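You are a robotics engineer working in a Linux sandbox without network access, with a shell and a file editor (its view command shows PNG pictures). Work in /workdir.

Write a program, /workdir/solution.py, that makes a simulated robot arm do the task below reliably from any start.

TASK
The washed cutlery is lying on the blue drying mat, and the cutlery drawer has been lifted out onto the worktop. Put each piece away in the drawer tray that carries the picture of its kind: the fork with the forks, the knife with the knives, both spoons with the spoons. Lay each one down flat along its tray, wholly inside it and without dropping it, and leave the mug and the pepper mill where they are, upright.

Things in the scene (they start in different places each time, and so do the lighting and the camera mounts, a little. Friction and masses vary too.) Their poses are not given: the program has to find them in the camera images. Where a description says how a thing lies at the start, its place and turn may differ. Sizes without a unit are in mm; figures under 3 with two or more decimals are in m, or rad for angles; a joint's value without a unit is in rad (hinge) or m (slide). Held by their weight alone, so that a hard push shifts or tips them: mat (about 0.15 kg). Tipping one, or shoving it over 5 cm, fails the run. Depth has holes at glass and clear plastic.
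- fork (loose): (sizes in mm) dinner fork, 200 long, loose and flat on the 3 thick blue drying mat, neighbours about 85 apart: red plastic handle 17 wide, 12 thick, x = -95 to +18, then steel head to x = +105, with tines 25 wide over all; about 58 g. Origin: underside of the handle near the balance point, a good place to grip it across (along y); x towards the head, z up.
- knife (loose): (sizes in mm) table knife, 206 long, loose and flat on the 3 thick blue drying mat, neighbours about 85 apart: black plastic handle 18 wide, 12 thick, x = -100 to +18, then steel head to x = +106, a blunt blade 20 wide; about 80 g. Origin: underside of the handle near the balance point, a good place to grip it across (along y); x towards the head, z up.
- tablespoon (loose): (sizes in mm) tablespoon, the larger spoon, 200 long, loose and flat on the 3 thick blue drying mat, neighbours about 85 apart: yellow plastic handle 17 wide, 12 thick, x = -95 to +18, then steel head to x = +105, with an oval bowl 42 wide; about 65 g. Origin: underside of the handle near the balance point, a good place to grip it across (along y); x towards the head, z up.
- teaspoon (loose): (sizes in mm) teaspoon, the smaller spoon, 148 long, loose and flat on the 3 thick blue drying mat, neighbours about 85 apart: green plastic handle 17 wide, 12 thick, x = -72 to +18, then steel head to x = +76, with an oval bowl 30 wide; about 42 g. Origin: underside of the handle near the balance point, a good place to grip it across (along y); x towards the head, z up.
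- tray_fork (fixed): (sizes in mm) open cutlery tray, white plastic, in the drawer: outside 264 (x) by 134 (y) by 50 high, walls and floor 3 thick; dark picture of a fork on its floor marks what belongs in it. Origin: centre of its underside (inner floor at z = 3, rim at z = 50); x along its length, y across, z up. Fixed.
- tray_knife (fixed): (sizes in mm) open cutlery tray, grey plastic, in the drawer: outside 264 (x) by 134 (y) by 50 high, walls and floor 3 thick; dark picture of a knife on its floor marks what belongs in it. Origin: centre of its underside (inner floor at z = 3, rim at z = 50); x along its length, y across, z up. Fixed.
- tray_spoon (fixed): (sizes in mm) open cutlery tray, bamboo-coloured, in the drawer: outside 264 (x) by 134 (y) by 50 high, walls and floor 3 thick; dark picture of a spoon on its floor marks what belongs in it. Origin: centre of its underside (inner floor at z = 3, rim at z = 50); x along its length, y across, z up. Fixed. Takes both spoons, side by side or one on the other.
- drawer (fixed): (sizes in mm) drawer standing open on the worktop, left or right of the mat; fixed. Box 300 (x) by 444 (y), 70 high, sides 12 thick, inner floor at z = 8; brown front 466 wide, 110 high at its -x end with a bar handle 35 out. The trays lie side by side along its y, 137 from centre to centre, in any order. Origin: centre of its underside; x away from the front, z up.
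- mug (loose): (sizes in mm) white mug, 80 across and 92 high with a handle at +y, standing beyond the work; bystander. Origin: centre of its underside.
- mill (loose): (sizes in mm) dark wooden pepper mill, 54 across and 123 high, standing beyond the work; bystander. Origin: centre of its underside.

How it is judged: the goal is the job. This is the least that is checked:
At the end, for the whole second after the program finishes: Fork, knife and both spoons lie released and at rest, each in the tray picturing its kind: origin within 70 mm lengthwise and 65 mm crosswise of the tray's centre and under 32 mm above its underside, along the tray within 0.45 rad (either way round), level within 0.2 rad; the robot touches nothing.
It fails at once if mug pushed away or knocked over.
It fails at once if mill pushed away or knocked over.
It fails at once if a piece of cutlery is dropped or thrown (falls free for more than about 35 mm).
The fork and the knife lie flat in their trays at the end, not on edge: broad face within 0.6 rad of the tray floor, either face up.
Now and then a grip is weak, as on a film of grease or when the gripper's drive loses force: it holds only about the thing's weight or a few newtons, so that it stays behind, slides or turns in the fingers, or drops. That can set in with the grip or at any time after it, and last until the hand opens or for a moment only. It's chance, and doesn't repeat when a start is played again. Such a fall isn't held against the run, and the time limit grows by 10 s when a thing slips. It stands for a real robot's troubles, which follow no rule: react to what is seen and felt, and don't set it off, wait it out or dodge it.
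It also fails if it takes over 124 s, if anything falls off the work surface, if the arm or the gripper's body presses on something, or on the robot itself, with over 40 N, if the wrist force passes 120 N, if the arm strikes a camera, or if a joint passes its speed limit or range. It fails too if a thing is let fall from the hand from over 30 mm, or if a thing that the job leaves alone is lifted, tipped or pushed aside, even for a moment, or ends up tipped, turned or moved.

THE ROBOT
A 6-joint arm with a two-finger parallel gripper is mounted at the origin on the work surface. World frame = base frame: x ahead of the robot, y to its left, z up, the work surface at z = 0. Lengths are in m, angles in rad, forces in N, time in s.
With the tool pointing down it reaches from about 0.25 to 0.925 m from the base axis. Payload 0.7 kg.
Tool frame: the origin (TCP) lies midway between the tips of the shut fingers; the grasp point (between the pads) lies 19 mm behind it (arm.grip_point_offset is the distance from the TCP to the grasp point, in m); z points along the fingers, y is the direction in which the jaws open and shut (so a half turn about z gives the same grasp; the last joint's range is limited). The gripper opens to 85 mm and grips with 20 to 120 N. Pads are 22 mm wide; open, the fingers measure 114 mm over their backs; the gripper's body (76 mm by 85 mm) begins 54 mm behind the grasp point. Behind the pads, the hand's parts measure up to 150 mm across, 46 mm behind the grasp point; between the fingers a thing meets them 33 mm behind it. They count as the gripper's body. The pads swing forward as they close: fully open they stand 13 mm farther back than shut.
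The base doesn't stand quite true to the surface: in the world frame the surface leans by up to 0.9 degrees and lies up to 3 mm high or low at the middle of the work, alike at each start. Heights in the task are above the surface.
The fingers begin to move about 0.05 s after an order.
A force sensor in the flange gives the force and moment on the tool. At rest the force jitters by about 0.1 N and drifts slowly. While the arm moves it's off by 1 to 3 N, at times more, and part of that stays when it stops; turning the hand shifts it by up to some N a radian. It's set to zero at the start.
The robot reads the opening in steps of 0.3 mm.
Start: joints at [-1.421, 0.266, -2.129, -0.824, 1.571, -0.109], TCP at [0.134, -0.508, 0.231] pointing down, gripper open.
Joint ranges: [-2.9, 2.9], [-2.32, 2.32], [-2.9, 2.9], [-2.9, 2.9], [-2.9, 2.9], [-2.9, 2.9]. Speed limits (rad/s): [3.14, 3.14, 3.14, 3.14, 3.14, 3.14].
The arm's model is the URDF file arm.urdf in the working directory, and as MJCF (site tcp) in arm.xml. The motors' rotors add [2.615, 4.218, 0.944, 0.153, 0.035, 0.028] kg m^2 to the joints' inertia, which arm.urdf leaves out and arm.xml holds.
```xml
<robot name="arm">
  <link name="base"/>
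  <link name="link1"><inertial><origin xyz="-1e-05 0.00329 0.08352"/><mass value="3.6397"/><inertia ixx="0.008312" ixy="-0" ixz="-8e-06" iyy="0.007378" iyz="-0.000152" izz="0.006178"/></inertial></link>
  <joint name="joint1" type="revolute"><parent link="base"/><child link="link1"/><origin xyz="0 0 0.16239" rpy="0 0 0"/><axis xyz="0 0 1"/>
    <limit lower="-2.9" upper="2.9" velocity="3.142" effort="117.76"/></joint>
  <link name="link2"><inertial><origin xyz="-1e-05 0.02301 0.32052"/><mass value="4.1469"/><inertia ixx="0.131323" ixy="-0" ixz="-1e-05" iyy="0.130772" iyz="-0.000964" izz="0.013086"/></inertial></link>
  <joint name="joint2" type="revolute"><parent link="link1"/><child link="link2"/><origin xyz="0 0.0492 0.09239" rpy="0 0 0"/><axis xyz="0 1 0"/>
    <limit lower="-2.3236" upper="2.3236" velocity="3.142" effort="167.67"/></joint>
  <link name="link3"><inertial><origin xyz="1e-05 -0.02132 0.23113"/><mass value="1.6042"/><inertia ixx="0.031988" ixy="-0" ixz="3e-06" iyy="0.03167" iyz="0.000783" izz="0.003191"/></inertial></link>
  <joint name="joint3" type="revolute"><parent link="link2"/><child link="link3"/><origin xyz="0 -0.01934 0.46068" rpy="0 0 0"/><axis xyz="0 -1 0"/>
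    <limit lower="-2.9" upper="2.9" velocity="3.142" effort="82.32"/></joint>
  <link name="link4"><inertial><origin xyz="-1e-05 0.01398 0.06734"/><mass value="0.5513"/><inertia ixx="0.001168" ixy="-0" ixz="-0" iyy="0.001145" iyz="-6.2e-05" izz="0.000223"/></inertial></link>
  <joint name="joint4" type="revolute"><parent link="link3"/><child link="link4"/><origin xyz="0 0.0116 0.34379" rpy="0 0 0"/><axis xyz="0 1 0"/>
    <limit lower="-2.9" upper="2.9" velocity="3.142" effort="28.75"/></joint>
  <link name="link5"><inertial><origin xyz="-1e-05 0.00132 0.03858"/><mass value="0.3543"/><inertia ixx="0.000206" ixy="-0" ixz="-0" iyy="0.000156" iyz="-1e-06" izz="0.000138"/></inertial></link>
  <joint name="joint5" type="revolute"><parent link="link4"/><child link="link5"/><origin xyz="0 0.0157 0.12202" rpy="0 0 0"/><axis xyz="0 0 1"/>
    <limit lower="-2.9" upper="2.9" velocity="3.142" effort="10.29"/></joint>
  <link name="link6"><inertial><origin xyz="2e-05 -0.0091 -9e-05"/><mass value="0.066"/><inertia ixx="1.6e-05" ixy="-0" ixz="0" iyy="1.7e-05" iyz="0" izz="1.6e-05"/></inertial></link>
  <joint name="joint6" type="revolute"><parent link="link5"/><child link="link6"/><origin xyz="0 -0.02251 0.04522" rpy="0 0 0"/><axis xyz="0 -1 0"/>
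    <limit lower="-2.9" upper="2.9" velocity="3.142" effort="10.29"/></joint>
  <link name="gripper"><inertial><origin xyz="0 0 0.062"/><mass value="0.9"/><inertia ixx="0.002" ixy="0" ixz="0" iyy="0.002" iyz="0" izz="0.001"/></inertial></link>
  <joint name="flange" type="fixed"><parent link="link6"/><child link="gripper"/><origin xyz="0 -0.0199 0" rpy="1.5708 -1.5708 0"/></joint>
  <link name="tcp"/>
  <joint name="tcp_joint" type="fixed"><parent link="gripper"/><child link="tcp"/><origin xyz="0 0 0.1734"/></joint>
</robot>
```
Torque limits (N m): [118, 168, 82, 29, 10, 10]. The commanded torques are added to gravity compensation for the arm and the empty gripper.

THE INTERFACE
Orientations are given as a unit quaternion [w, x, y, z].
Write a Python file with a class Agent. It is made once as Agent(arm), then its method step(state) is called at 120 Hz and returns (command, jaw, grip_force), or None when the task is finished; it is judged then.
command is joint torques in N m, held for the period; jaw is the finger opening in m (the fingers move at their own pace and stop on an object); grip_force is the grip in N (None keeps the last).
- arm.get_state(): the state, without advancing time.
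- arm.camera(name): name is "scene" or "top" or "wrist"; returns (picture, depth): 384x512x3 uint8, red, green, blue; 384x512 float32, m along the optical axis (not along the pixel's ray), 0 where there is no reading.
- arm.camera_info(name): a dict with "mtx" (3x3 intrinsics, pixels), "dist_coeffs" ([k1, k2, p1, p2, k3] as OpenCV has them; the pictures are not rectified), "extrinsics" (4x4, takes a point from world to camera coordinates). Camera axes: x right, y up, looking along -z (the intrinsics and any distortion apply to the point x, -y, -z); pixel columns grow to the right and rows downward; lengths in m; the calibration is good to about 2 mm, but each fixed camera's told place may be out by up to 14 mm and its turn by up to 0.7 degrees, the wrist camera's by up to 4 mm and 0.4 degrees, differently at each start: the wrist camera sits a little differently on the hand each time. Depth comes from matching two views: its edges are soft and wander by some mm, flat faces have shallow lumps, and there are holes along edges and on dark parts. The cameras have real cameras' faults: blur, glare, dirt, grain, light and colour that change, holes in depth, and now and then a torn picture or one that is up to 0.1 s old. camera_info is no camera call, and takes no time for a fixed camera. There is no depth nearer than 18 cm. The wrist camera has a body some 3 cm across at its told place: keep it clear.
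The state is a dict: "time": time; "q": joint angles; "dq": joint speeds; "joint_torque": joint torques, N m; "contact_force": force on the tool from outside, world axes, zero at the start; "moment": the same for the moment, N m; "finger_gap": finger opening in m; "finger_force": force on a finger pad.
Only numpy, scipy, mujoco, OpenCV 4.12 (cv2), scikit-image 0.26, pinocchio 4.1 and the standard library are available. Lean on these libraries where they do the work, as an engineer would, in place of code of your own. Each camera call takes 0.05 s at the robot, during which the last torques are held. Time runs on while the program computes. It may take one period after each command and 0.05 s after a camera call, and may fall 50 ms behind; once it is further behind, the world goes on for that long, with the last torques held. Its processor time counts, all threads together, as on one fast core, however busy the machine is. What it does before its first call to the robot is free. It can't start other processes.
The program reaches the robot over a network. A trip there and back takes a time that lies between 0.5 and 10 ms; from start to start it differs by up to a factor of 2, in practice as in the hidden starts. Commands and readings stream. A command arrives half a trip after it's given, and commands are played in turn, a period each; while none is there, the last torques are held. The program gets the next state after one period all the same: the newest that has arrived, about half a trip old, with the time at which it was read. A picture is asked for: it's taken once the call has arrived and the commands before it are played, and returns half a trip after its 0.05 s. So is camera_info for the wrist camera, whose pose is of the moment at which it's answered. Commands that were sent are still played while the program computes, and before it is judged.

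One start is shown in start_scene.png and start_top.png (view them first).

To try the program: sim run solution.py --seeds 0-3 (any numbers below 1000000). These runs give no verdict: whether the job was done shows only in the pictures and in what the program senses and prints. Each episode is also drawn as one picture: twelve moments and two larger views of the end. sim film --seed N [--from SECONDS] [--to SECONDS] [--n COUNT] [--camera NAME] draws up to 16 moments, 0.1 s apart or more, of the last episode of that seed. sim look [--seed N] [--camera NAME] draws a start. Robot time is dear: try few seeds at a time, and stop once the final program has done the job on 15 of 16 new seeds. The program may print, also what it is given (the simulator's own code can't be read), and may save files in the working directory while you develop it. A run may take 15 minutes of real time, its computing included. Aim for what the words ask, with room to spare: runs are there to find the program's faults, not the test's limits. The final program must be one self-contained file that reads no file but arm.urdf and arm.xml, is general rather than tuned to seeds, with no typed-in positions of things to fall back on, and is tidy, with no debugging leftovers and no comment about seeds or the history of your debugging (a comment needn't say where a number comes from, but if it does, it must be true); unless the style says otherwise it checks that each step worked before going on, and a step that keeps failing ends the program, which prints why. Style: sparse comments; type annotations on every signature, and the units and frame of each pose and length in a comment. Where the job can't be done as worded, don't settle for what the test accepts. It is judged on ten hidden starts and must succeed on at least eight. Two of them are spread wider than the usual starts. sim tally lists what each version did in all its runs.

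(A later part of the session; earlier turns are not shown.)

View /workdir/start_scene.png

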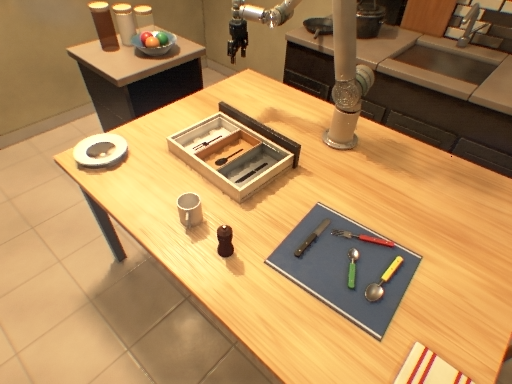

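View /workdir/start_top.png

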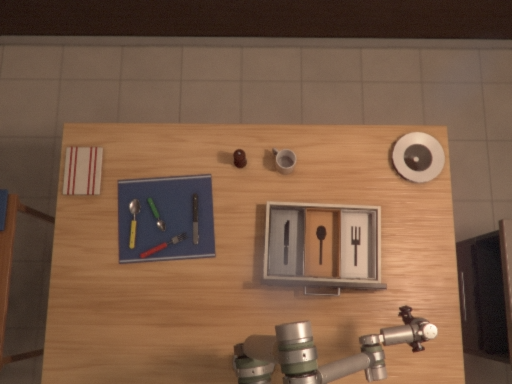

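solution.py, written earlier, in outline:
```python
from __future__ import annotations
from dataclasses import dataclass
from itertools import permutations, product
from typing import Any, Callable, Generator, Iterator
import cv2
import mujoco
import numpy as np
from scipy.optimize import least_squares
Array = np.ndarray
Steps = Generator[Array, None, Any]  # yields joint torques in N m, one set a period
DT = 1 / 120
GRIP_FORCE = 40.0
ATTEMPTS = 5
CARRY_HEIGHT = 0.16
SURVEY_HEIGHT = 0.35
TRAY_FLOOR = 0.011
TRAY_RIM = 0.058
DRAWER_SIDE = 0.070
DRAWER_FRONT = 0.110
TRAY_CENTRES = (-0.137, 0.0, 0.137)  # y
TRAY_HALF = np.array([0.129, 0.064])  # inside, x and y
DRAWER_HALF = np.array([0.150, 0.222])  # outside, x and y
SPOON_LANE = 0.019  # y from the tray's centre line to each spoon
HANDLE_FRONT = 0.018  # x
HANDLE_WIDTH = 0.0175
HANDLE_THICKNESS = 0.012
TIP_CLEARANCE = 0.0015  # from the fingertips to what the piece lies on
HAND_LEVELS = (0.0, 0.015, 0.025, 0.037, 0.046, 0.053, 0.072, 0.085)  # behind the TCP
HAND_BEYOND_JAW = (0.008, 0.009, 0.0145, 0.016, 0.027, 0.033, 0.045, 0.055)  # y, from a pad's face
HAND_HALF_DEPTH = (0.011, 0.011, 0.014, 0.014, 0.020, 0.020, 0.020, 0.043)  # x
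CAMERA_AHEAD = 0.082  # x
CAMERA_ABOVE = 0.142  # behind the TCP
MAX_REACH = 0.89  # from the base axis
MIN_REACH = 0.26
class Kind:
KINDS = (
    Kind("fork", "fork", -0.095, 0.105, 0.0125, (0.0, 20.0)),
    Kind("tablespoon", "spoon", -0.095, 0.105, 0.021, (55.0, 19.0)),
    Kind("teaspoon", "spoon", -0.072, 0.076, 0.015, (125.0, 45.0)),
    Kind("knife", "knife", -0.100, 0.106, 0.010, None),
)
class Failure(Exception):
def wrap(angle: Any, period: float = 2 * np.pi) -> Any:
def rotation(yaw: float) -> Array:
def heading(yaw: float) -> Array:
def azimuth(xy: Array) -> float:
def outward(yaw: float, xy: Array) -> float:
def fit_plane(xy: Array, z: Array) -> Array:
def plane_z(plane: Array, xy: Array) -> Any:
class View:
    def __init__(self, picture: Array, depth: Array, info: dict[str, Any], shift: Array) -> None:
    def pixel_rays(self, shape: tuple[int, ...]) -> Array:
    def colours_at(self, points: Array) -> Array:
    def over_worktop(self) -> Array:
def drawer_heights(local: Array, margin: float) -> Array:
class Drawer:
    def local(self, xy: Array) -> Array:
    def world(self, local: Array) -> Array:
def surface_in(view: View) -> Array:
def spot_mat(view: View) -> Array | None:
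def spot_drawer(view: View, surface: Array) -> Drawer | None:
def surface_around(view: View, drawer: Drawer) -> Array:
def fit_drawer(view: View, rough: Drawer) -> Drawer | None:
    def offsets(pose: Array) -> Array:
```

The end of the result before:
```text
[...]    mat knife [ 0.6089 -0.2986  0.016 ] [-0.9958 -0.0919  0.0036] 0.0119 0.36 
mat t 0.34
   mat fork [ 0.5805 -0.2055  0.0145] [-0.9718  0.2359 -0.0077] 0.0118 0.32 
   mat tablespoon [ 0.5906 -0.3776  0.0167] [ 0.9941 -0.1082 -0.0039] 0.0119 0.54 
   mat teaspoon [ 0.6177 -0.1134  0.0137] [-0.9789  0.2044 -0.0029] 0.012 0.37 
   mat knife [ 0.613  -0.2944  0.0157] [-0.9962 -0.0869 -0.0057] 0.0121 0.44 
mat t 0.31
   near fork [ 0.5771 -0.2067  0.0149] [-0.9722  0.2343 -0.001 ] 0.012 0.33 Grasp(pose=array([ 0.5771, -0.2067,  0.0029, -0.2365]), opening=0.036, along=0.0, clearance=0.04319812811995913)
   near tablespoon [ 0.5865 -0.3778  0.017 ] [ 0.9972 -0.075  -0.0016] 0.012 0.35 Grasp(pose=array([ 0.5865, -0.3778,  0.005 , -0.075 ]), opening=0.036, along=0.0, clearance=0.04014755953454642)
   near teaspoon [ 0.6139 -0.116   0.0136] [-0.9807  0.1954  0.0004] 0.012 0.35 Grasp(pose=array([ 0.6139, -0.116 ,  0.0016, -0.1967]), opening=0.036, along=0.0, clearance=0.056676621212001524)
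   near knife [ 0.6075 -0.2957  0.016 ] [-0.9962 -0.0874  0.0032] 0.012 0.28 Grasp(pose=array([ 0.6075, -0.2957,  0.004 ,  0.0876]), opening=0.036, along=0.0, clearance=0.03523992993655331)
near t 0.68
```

```bash
cd /workdir; cat > wrap.txt <<'E'

import pickle, os
_A=Agent
class _Arm:
    def __init__(s,a,ag): s.a=a; s.ag=ag
    def camera(s,n):
        s.last=s.a.camera(n); return s.last
    def camera_info(s,n):
        I=s.a.camera_info(n); ag=s.ag
        ag.shots.append((n,ag.motion.state['time'],*s.last,I,rotation(ag.motion.pose[3])@ag.camera_error,(ag.drawer.xy,ag.drawer.yaw))); return I
class Agent(_A):
    def __init__(s,arm):
        super().__init__(_Arm(arm,s)); s.shots=[]; s.log=[]
        f=s.motion.lower_to_touch
        def g(near,low,push,*a,**k):
            r=yield from f(near,low,push,*a,**k)
            s.say(f'   touch near {near:.4f} low {low:.4f} -> {r} herr {s.height_error:.4f}'); return r
        s.motion.lower_to_touch=g
    def pick(s,p,g):
        s.say(f'   pick {p.kind.name} top {p.top.round(4)} ax {p.axis.round(2)} th {p.thickness:.4f} doubt {p.doubt:.2f} open {g.opening} along {g.along} clr {g.clearance:.4f}')
        r=yield from super().pick(p,g); st=s.motion.state
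        s.say(f'   gap {st["finger_gap"]:.4f} f {st["finger_force"]:.1f}'); return r
    def is_stowed(s,p,su):
        r=super().is_stowed(p,su); l=s.drawer.local(p.middle())-[0,s.trays[p.kind.picture]]
        if abs(s.drawer.local(p.middle())[1])<.23: s.say(f'   {p.kind.name} at {(l*1000).round()} yaw {wrap(p.yaw-s.drawer.yaw,np.pi):.2f} pitch {p.axis[2]:.2f} h {1000*(p.top[2]-plane_z(su,p.top[:2])-TRAY_FLOOR):.1f} doubt {p.doubt:.2f} {r}')
        return r
    def step(s,st):
        r=super().step(st); m=s.motion
        s.log.append(np.r_[st['time'],m.pose,m.tcp(),st['contact_force'],st['moment'],st['finger_gap'],st['finger_force'],s.jaw,m.q-st['q']])
        if r is None:
            n=len(os.listdir('d')); print('saved',n,'camerr',s.camera_error.round(4))
            pickle.dump((s.shots,np.array(s.log)),open(f'd/r{n}.pkl','wb'))
        return r
E
cat solution.py wrap.txt > dbg.py; sim run dbg.py --seeds 0,4
```

```text
seed 0: ran (73.98 s, 1.57 s of it while the program computed)
  peaks (forces smoothed over 0.04 s; joint_speed as a share of its limit): {'wrist_N': 9.47, 'joint_speed': 0.62}
  printed:
      10.0 s  trays from right to left: knife, fork, spoon
      13.0 s     pick fork top [0.4463 0.3965 0.008 ] ax [-0.99 -0.14 -0.  ] th 0.0121 doubt 0.40 open 0.036 along 0.0 clr 0.0450
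      15.7 s     touch near 0.0130 low -0.0130 -> -0.0064793493641598365 herr 0.0000
      17.6 s  the fork stayed behind
      18.0 s     gap 0.0359 f 0.0
      18.6 s     pick fork top [0.4466 0.3945 0.008 ] ax [-0.99 -0.15  0.  ] th 0.0120 doubt 0.37 open 0.036 along 0.0 clr 0.0437
      21.2 s     touch near 0.0106 low -0.0154 -> -0.006476224922909474 herr -0.0025
      23.1 s     gap 0.0156 f 41.0
      27.7 s     touch near 0.0275 low 0.0055 -> 0.014914996831679433 herr -0.0025
      29.8 s     fork at [ 0. -1.] yaw 0.00 pitch 0.00 h 11.8 doubt 0.48 True
      29.8 s  the fork lies in its tray
      35.1 s     pick tablespoon top [0.4862 0.2234 0.0106] ax [-0.96 -0.26  0.  ] th 0.0120 doubt 0.73 open 0.036 along 0.0 clr 0.0439
      37.9 s     touch near 0.0131 low -0.0129 -> -0.004098939030627358 herr -0.0025
      39.8 s     gap 0.0156 f 41.1
      43.5 s     touch near 0.0263 low 0.0043 -> 0.013349097183402103 herr -0.0027
      45.6 s     tablespoon at [ -4. -20.] yaw 0.01 pitch -0.00 h 11.6 doubt 0.46 True
      45.6 s  the tablespoon lies in its tray
      47.2 s     pick teaspoon top [0.4902 0.1286 0.0117] ax [ 0.99 -0.11 -0.01] th 0.0120 doubt 0.31 open 0.036 along 0.0 clr 1.0000
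      49.7 s     touch near 0.0140 low -0.0120 -> -0.002792610663598427 herr -0.0027
      51.6 s     gap 0.0156 f 40.7
      54.8 s     touch near 0.0262 low 0.0042 -> 0.01275666951323487 herr -0.0025
      57.0 s     teaspoon at [-19.  17.] yaw -0.01 pitch -0.00 h 11.5 doubt 0.57 True
      57.0 s  the teaspoon lies in its tray
      58.9 s     pick knife top [0.4116 0.2858 0.0097] ax [ 0.92  0.38 -0.01] th 0.0120 doubt 0.66 open 0.036 along 0.0 clr 1.0000
      61.5 s     touch near 0.0122 low -0.0138 -> -0.004930172066457822 herr -0.0025
      63.4 s     gap 0.0166 f 39.7
      68.1 s     touch near 0.0286 low 0.0066 -> 0.0169576788571508 herr -0.0026
      70.2 s     knife at [-1. -2.] yaw -0.03 pitch -0.00 h 11.7 doubt 0.82 True
      70.2 s  the knife lies in its tray
      71.3 s     fork at [-0. -1.] yaw 0.02 pitch 0.00 h 11.8 doubt 0.48 True
      72.3 s     tablespoon at [ -5. -21.] yaw 0.02 pitch 0.00 h 11.7 doubt 0.32 True
      72.3 s     teaspoon at [-19.  17.] yaw -0.01 pitch 0.01 h 11.4 doubt 0.46 True
      72.3 s     knife at [ 0. -1.] yaw -0.00 pitch 0.01 h 12.1 doubt 0.46 True
      72.3 s  done: all four pieces were seen lying in their trays
    saved 6 camerr [0.0028 0.0009]
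seed 4: ran (61.23 s, 1.49 s of it while the program computed)
  peaks (forces smoothed over 0.04 s; joint_speed as a share of its limit): {'wrist_N': 8.29, 'joint_speed': 0.62}
  printed:
       9.9 s  trays from right to left: knife, fork, spoon
      13.1 s     pick fork top [ 5.047e-01  4.746e-01 -5.000e-04] ax [ 1.    0.02 -0.  ] th 0.0121 doubt 0.24 open 0.036 along 0.0 clr 0.0174
      15.4 s     touch near 0.0045 low -0.0215 -> -0.007596465478424491 herr 0.0000
      17.2 s     gap 0.0156 f 41.6
      21.2 s     touch near 0.0226 low 0.0006 -> 0.01168054649592587 herr 0.0049
      23.3 s     fork at [-0.  0.] yaw -0.01 pitch -0.01 h 11.7 doubt 0.79 True
      23.3 s  the fork lies in its tray
      25.1 s     pick tablespoon top [0.4786 0.2659 0.0025] ax [-0.98 -0.22  0.  ] th 0.0123 doubt 0.29 open 0.036 along 0.0 clr 0.0588
      27.5 s     touch near 0.0124 low -0.0136 -> -0.004708333504159307 herr 0.0049
      29.4 s     gap 0.0156 f 41.2
      32.3 s     touch near 0.0211 low -0.0009 -> 0.010137736084205817 herr 0.0048
      34.4 s     tablespoon at [ -1. -19.] yaw 0.01 pitch -0.00 h 11.5 doubt 0.24 True
      34.4 s  the tablespoon lies in its tray
      36.2 s     pick teaspoon top [4.855e-01 4.194e-01 4.000e-04] ax [ 1.   -0.02 -0.01] th 0.0123 doubt 0.21 open 0.036 along 0.0 clr 0.0159
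      38.7 s     touch near 0.0102 low -0.0158 -> -0.006805618438604388 herr 0.0048
      40.6 s     gap 0.0156 f 41.4
      43.9 s     touch near 0.0208 low -0.0012 -> 0.009559217000036674 herr 0.0048
      45.9 s     teaspoon at [-18.  19.] yaw 0.00 pitch -0.00 h 11.3 doubt 0.41 True
      45.9 s  the teaspoon lies in its tray
      47.4 s     pick knife top [0.4971 0.3663 0.0011] ax [ 1.   -0.02 -0.  ] th 0.0121 doubt 0.87 open 0.036 along 0.0 clr 0.0634
      49.9 s     touch near 0.0109 low -0.0151 -> -0.0060818456073253035 herr 0.0048
      51.8 s     gap 0.0169 f 39.0
      55.8 s     touch near 0.0241 low 0.0021 -> 0.013774790742338255 herr 0.0049
      58.5 s     knife at [-2.  1.] yaw 0.08 pitch -0.00 h 11.8 doubt 0.38 True
      58.5 s  the knife lies in its tray
      59.6 s     fork at [1. 0.] yaw 0.01 pitch -0.00 h 11.7 doubt 0.38 True
      59.6 s     tablespoon at [ -3. -19.] yaw 0.01 pitch 0.00 h 11.2 doubt 0.29 True
      59.6 s     teaspoon at [-20.  20.] yaw 0.00 pitch 0.00 h 11.3 doubt 0.38 True
      59.6 s     knife at [-2.  1.] yaw 0.10 pitch 0.00 h 11.9 doubt 0.36 True
      59.6 s  done: all four pieces were seen lying in their trays
    saved 5 camerr [0.0014 0.002 ]
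seed 0 drawn, picture: /workdir/pics/film_7_0.png
seed 4 drawn, picture: /workdir/pics/film_7_4.png
2 run
```

View /workdir/pics/film_7_4.png

```bash
cd /workdir; cat > sh.py <<'E'
import pickle,sys,numpy as np,cv2
from solution import *
S,L=pickle.load(open(f'd/r{sys.argv[1]}.pkl','rb'))
a,b=float(sys.argv[2]),float(sys.argv[3]); out=[]
for n,t,im,dep,I,sh,dr in S:
    if not a<=t<=b: continue
    v=View(im,dep,I,sh); o=im[...,::-1].copy()
    if n=='wrist':
        sc=Scene(v,Drawer(*dr))
        r=np.zeros(dep.shape); r[sc.seen]=sc.rise
        z=cv2.applyColorMap(np.clip((r+.005)/.03*255,0,255).astype('uint8'),cv2.COLORMAP_TURBO); z[~sc.seen]=0
        for k in KINDS:
            p=sc.find(k)
            if p:
                P=(np.array([p.at(k.butt),p.top,p.at(k.tip)])-v.pose[:3,3])@v.pose[:3,:3]*[1,-1,-1]
                u=cv2.projectPoints(P,np.zeros(3),np.zeros(3),v.matrix,v.distortion)[0].reshape(3,2).astype(int)
                cv2.line(o,u[0],u[2],(255,0,255)); cv2.circle(o,u[1],3,(255,255,0)); cv2.putText(o,f'{k.name[:3]}{p.doubt:.1f}',u[1]+8,0,.45,(255,255,255))
    else: z=o*0
    cv2.putText(o,f'{t:.1f}',(5,375),0,.7,(255,255,255),2)
    out.append(np.vstack([o,z[:280]]))
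out=out[:8]
while len(out)%4 and len(out)>4: out.append(out[0]*0)
cv2.imwrite('m.png',np.vstack([np.hstack(out[i:i+4]) for i in range(0,len(out),4)]))
E
python sh.py 5 45 61; python - <<'E'
import pickle,numpy as np
np.set_printoptions(precision=4,suppress=True,linewidth=170)
S,L=pickle.load(open('d/r6.pkl','rb'))
print('trk',abs(L[:,1:4]-L[:,5:8]).max(0),abs(L[:,17:]).max(0))
m=(L[:,0]>15.3)&(L[:,0]<17.3); print(L[m][::6][:,[0,3,7,8,9,10,14,15,16]])
m=(L[:,0]>27.4)&(L[:,0]<28.3); print(L[m][::6][:,[0,3,7,8,9,10,11,12,14,15,16]])
E
```

View /workdir/m.png

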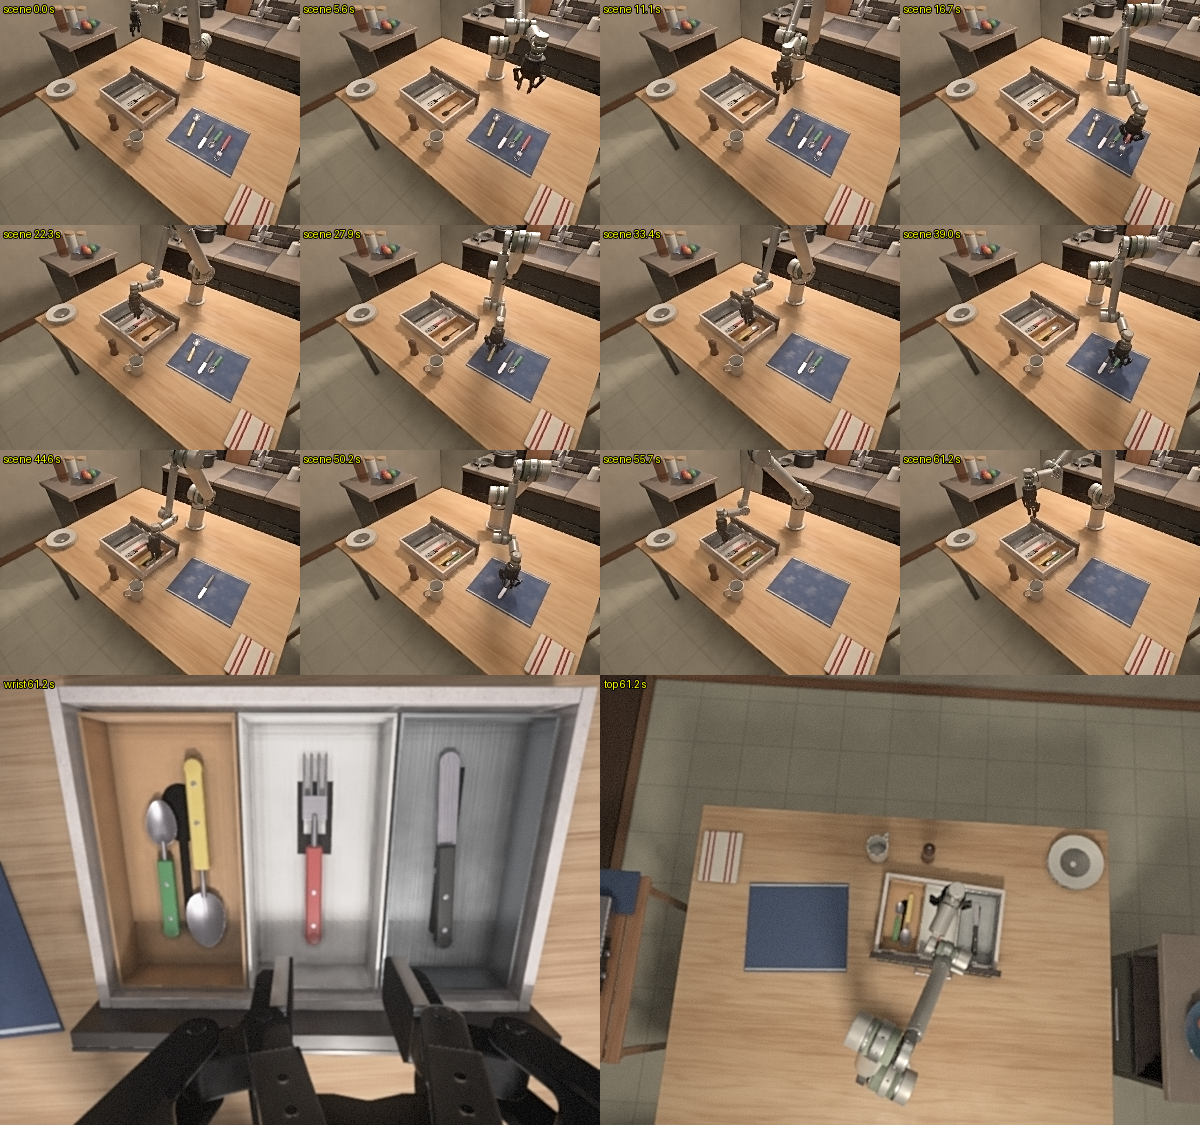

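```text
trk [0.0012 0.0011 0.0012] [0.0014 0.0015 0.0034 0.004  0.0002 0.0108]
[[15.3083  0.0011  0.0011 -6.2077 -3.6538  0.0834  0.0359  0.      0.036 ]
 [15.3583  0.0001  0.0001 -5.9597 -3.8227 -0.0575  0.0359  0.      0.036 ]
 [15.4083 -0.001  -0.0009 -6.1738 -3.8605  0.4377  0.0359  0.      0.036 ]
 [15.4583 -0.002  -0.0019 -5.9716 -3.1578  0.587   0.0359  0.      0.036 ]
 [15.5083 -0.003  -0.0029 -6.2751 -3.7023  0.1063  0.0359  0.      0.036 ]
 [15.5583 -0.004  -0.0039 -6.1915 -4.243   0.2972  0.0359  0.      0.036 ]
 [15.6083 -0.005  -0.0049 -5.9398 -3.6251  0.224   0.0359  0.      0.036 ]
 [15.6583 -0.006  -0.006  -5.2058 -3.4656 -0.4815  0.0359  0.      0.036 ]
 [15.7083 -0.0065 -0.0066 -7.5978 -4.3171  7.8929  0.0359  4.1515  0.036 ]
 [15.7583 -0.0064 -0.0065 -7.5197 -4.644   4.6533  0.0359  2.2341  0.036 ]
 [15.8083 -0.006  -0.006  -6.0516 -3.6356  0.0127  0.0359  0.      0.036 ]
 [15.8583 -0.0053 -0.0054 -6.2939 -3.2572 -0.085   0.0359  0.      0.036 ]
 [15.9083 -0.0047 -0.0047 -6.3512 -2.6399 -0.2039  0.0359  0.      0.036 ]
 [15.9583 -0.0042 -0.0041 -6.1403 -3.1085 -0.0904  0.0359  0.      0.036 ]
 [16.0083 -0.004  -0.004  -6.1302 -2.8662 -0.0713  0.0359  0.      0.036 ]
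 [16.0583 -0.004  -0.004  -5.8058 -3.2283 -0.3955  0.0359  0.      0.    ]
 [16.1083 -0.004  -0.004  -6.2293 -3.1767 -0.5714  0.0346  0.      0.    ]
 [16.1583 -0.004  -0.004  -6.0194 -2.6979 -0.4296  0.0278  0.      0.    ]
 [16.2083 -0.004  -0.004  -6.3858 -3.0939 -0.3781  0.0203  0.      0.    ]
 [16.2583 -0.004  -0.0039 -5.7693 -2.634   9.3299  0.0156 42.3907  0.    ]
 [16.3083 -0.004  -0.0039 -6.1831 -3.2056  6.4292  0.0156 41.8314  0.    ]
 [16.3583 -0.004  -0.0039 -5.8507 -2.5458  6.5395  0.0156 41.8408  0.    ]
 [16.4083 -0.004  -0.0039 -6.2107 -2.8122  6.5357  0.0156 41.8451  0.    ]
 [16.4583 -0.004  -0.0039 -5.0106 -2.8567  3.6837  0.0156 41.5918  0.    ]
 [16.5083 -0.004  -0.004  -5.9457 -2.9313  0.6643  0.0166 17.9761  0.    ]
 [16.5583 -0.004  -0.004  -6.0957 -3.2957 -0.0702  0.0169  4.2621  0.    ]
 [16.6083 -0.004  -0.004  -5.8026 -3.1046 -0.4459  0.0169  1.4735  0.    ]
 [16.6583 -0.0036 -0.0036 -6.1067 -3.1747 -0.6775  0.0169  1.1095  0.    ]
 [16.7083 -0.0019 -0.0018 -5.8504 -2.5682 -0.9888  0.0169  1.0134  0.    ]
 [16.7583  0.0017  0.0019 -6.2915 -2.8097 -1.5375  0.0169  0.8328  0.    ]
 [16.8083  0.0074  0.0076 -6.1925 -3.0177 -1.0333  0.0169  0.      0.    ]
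 [16.8583  0.0154  0.0156 -5.5518 -3.8072 -1.153   0.0115  0.      0.    ]
 [16.9083  0.0256  0.0257 -5.6301 -3.7912 -1.4875  0.0034  0.      0.    ]
 [16.9583  0.0377  0.0377 -6.2768 -3.8963 -0.9324  0.      0.      0.    ]
 [17.0083  0.0513  0.0511 -6.0812 -4.5292 -0.6172  0.      0.      0.    ]
 [17.0583  0.0659  0.0655 -5.675  -4.1778 -0.3243  0.      0.      0.    ]
 [17.1083  0.081   0.0806 -6.226  -3.0526  1.2783  0.      0.      0.    ]
 [17.1583  0.0959  0.0954 -6.4322 -2.8002  0.4613  0.      0.      0.    ]
 [17.2083  0.1101  0.1096 -5.8146 -3.6598 -0.4302  0.      0.      0.    ]
 [17.2583  0.123   0.1226 -6.0222 -3.7045  0.2322  0.      0.      0.    ]]
[[27.4083  0.0205  0.0202 -5.5086 -2.4731  0.2967 -0.0702  0.1765  0.0156 41.0253  0.    ]
 [27.4583  0.0195  0.0193 -5.799  -2.3785 -0.1057 -0.0765  0.192   0.0156 41.0249  0.    ]
 [27.5083  0.0185  0.0183 -5.0986 -1.5884  0.353  -0.0724  0.1906  0.0156 41.0249  0.    ]
 [27.5583  0.0175  0.0173 -5.6268 -2.4365 -0.222  -0.0707  0.189   0.0156 41.0251  0.    ]
 [27.6083  0.0165  0.0163 -5.7897 -2.2152 -0.0765 -0.0713  0.2027  0.0156 41.0254  0.    ]
 [27.6583  0.0155  0.0153 -5.626  -1.9727 -0.0293 -0.0892  0.197   0.0156 41.0536  0.    ]
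 [27.7083  0.0149  0.015  -6.0706 -2.1796  3.9362 -0.1639  0.1062  0.0156 41.4471  0.025 ]
 [27.7583  0.0149  0.0148 -5.9308 -1.6479 -0.5877 -0.0529  0.2103  0.0183  0.      0.025 ]
 [27.8083  0.0149  0.0149 -5.5838 -2.1323  0.0334 -0.0725  0.2079  0.0244  0.      0.025 ]
 [27.8583  0.0149  0.0149 -5.9112 -2.4211 -0.1138 -0.0692  0.2078  0.0251  0.      0.025 ]
 [27.9083  0.0149  0.0149 -5.8527 -2.517   0.0244 -0.073   0.2035  0.0251  0.      0.025 ]
 [27.9583  0.0149  0.0149 -6.1102 -2.4326 -0.2377 -0.0726  0.2084  0.0251  0.      0.025 ]
 [28.0083  0.0149  0.0149 -6.0557 -2.8238  0.1624 -0.0743  0.2     0.0251  0.      0.025 ]
 [28.0583  0.0149  0.0149 -5.5347 -2.2938  0.3596 -0.0715  0.2055  0.0251  0.      0.025 ]
 [28.1083  0.015   0.0149 -5.9832 -2.3727 -0.3532 -0.0799  0.2007  0.0251  0.      0.025 ]
 [28.1583  0.016   0.0159 -5.5065 -2.2204 -1.093  -0.0704  0.1888  0.0251  0.      0.025 ]
 [28.2083  0.0186  0.0189 -5.8354 -1.5444 -0.8039 -0.0802  0.2035  0.0251  0.      0.025 ]
 [28.2583  0.0224  0.0229 -6.1567 -2.0457 -0.5245 -0.0906  0.1812  0.0251  0.      0.025 ]]
```

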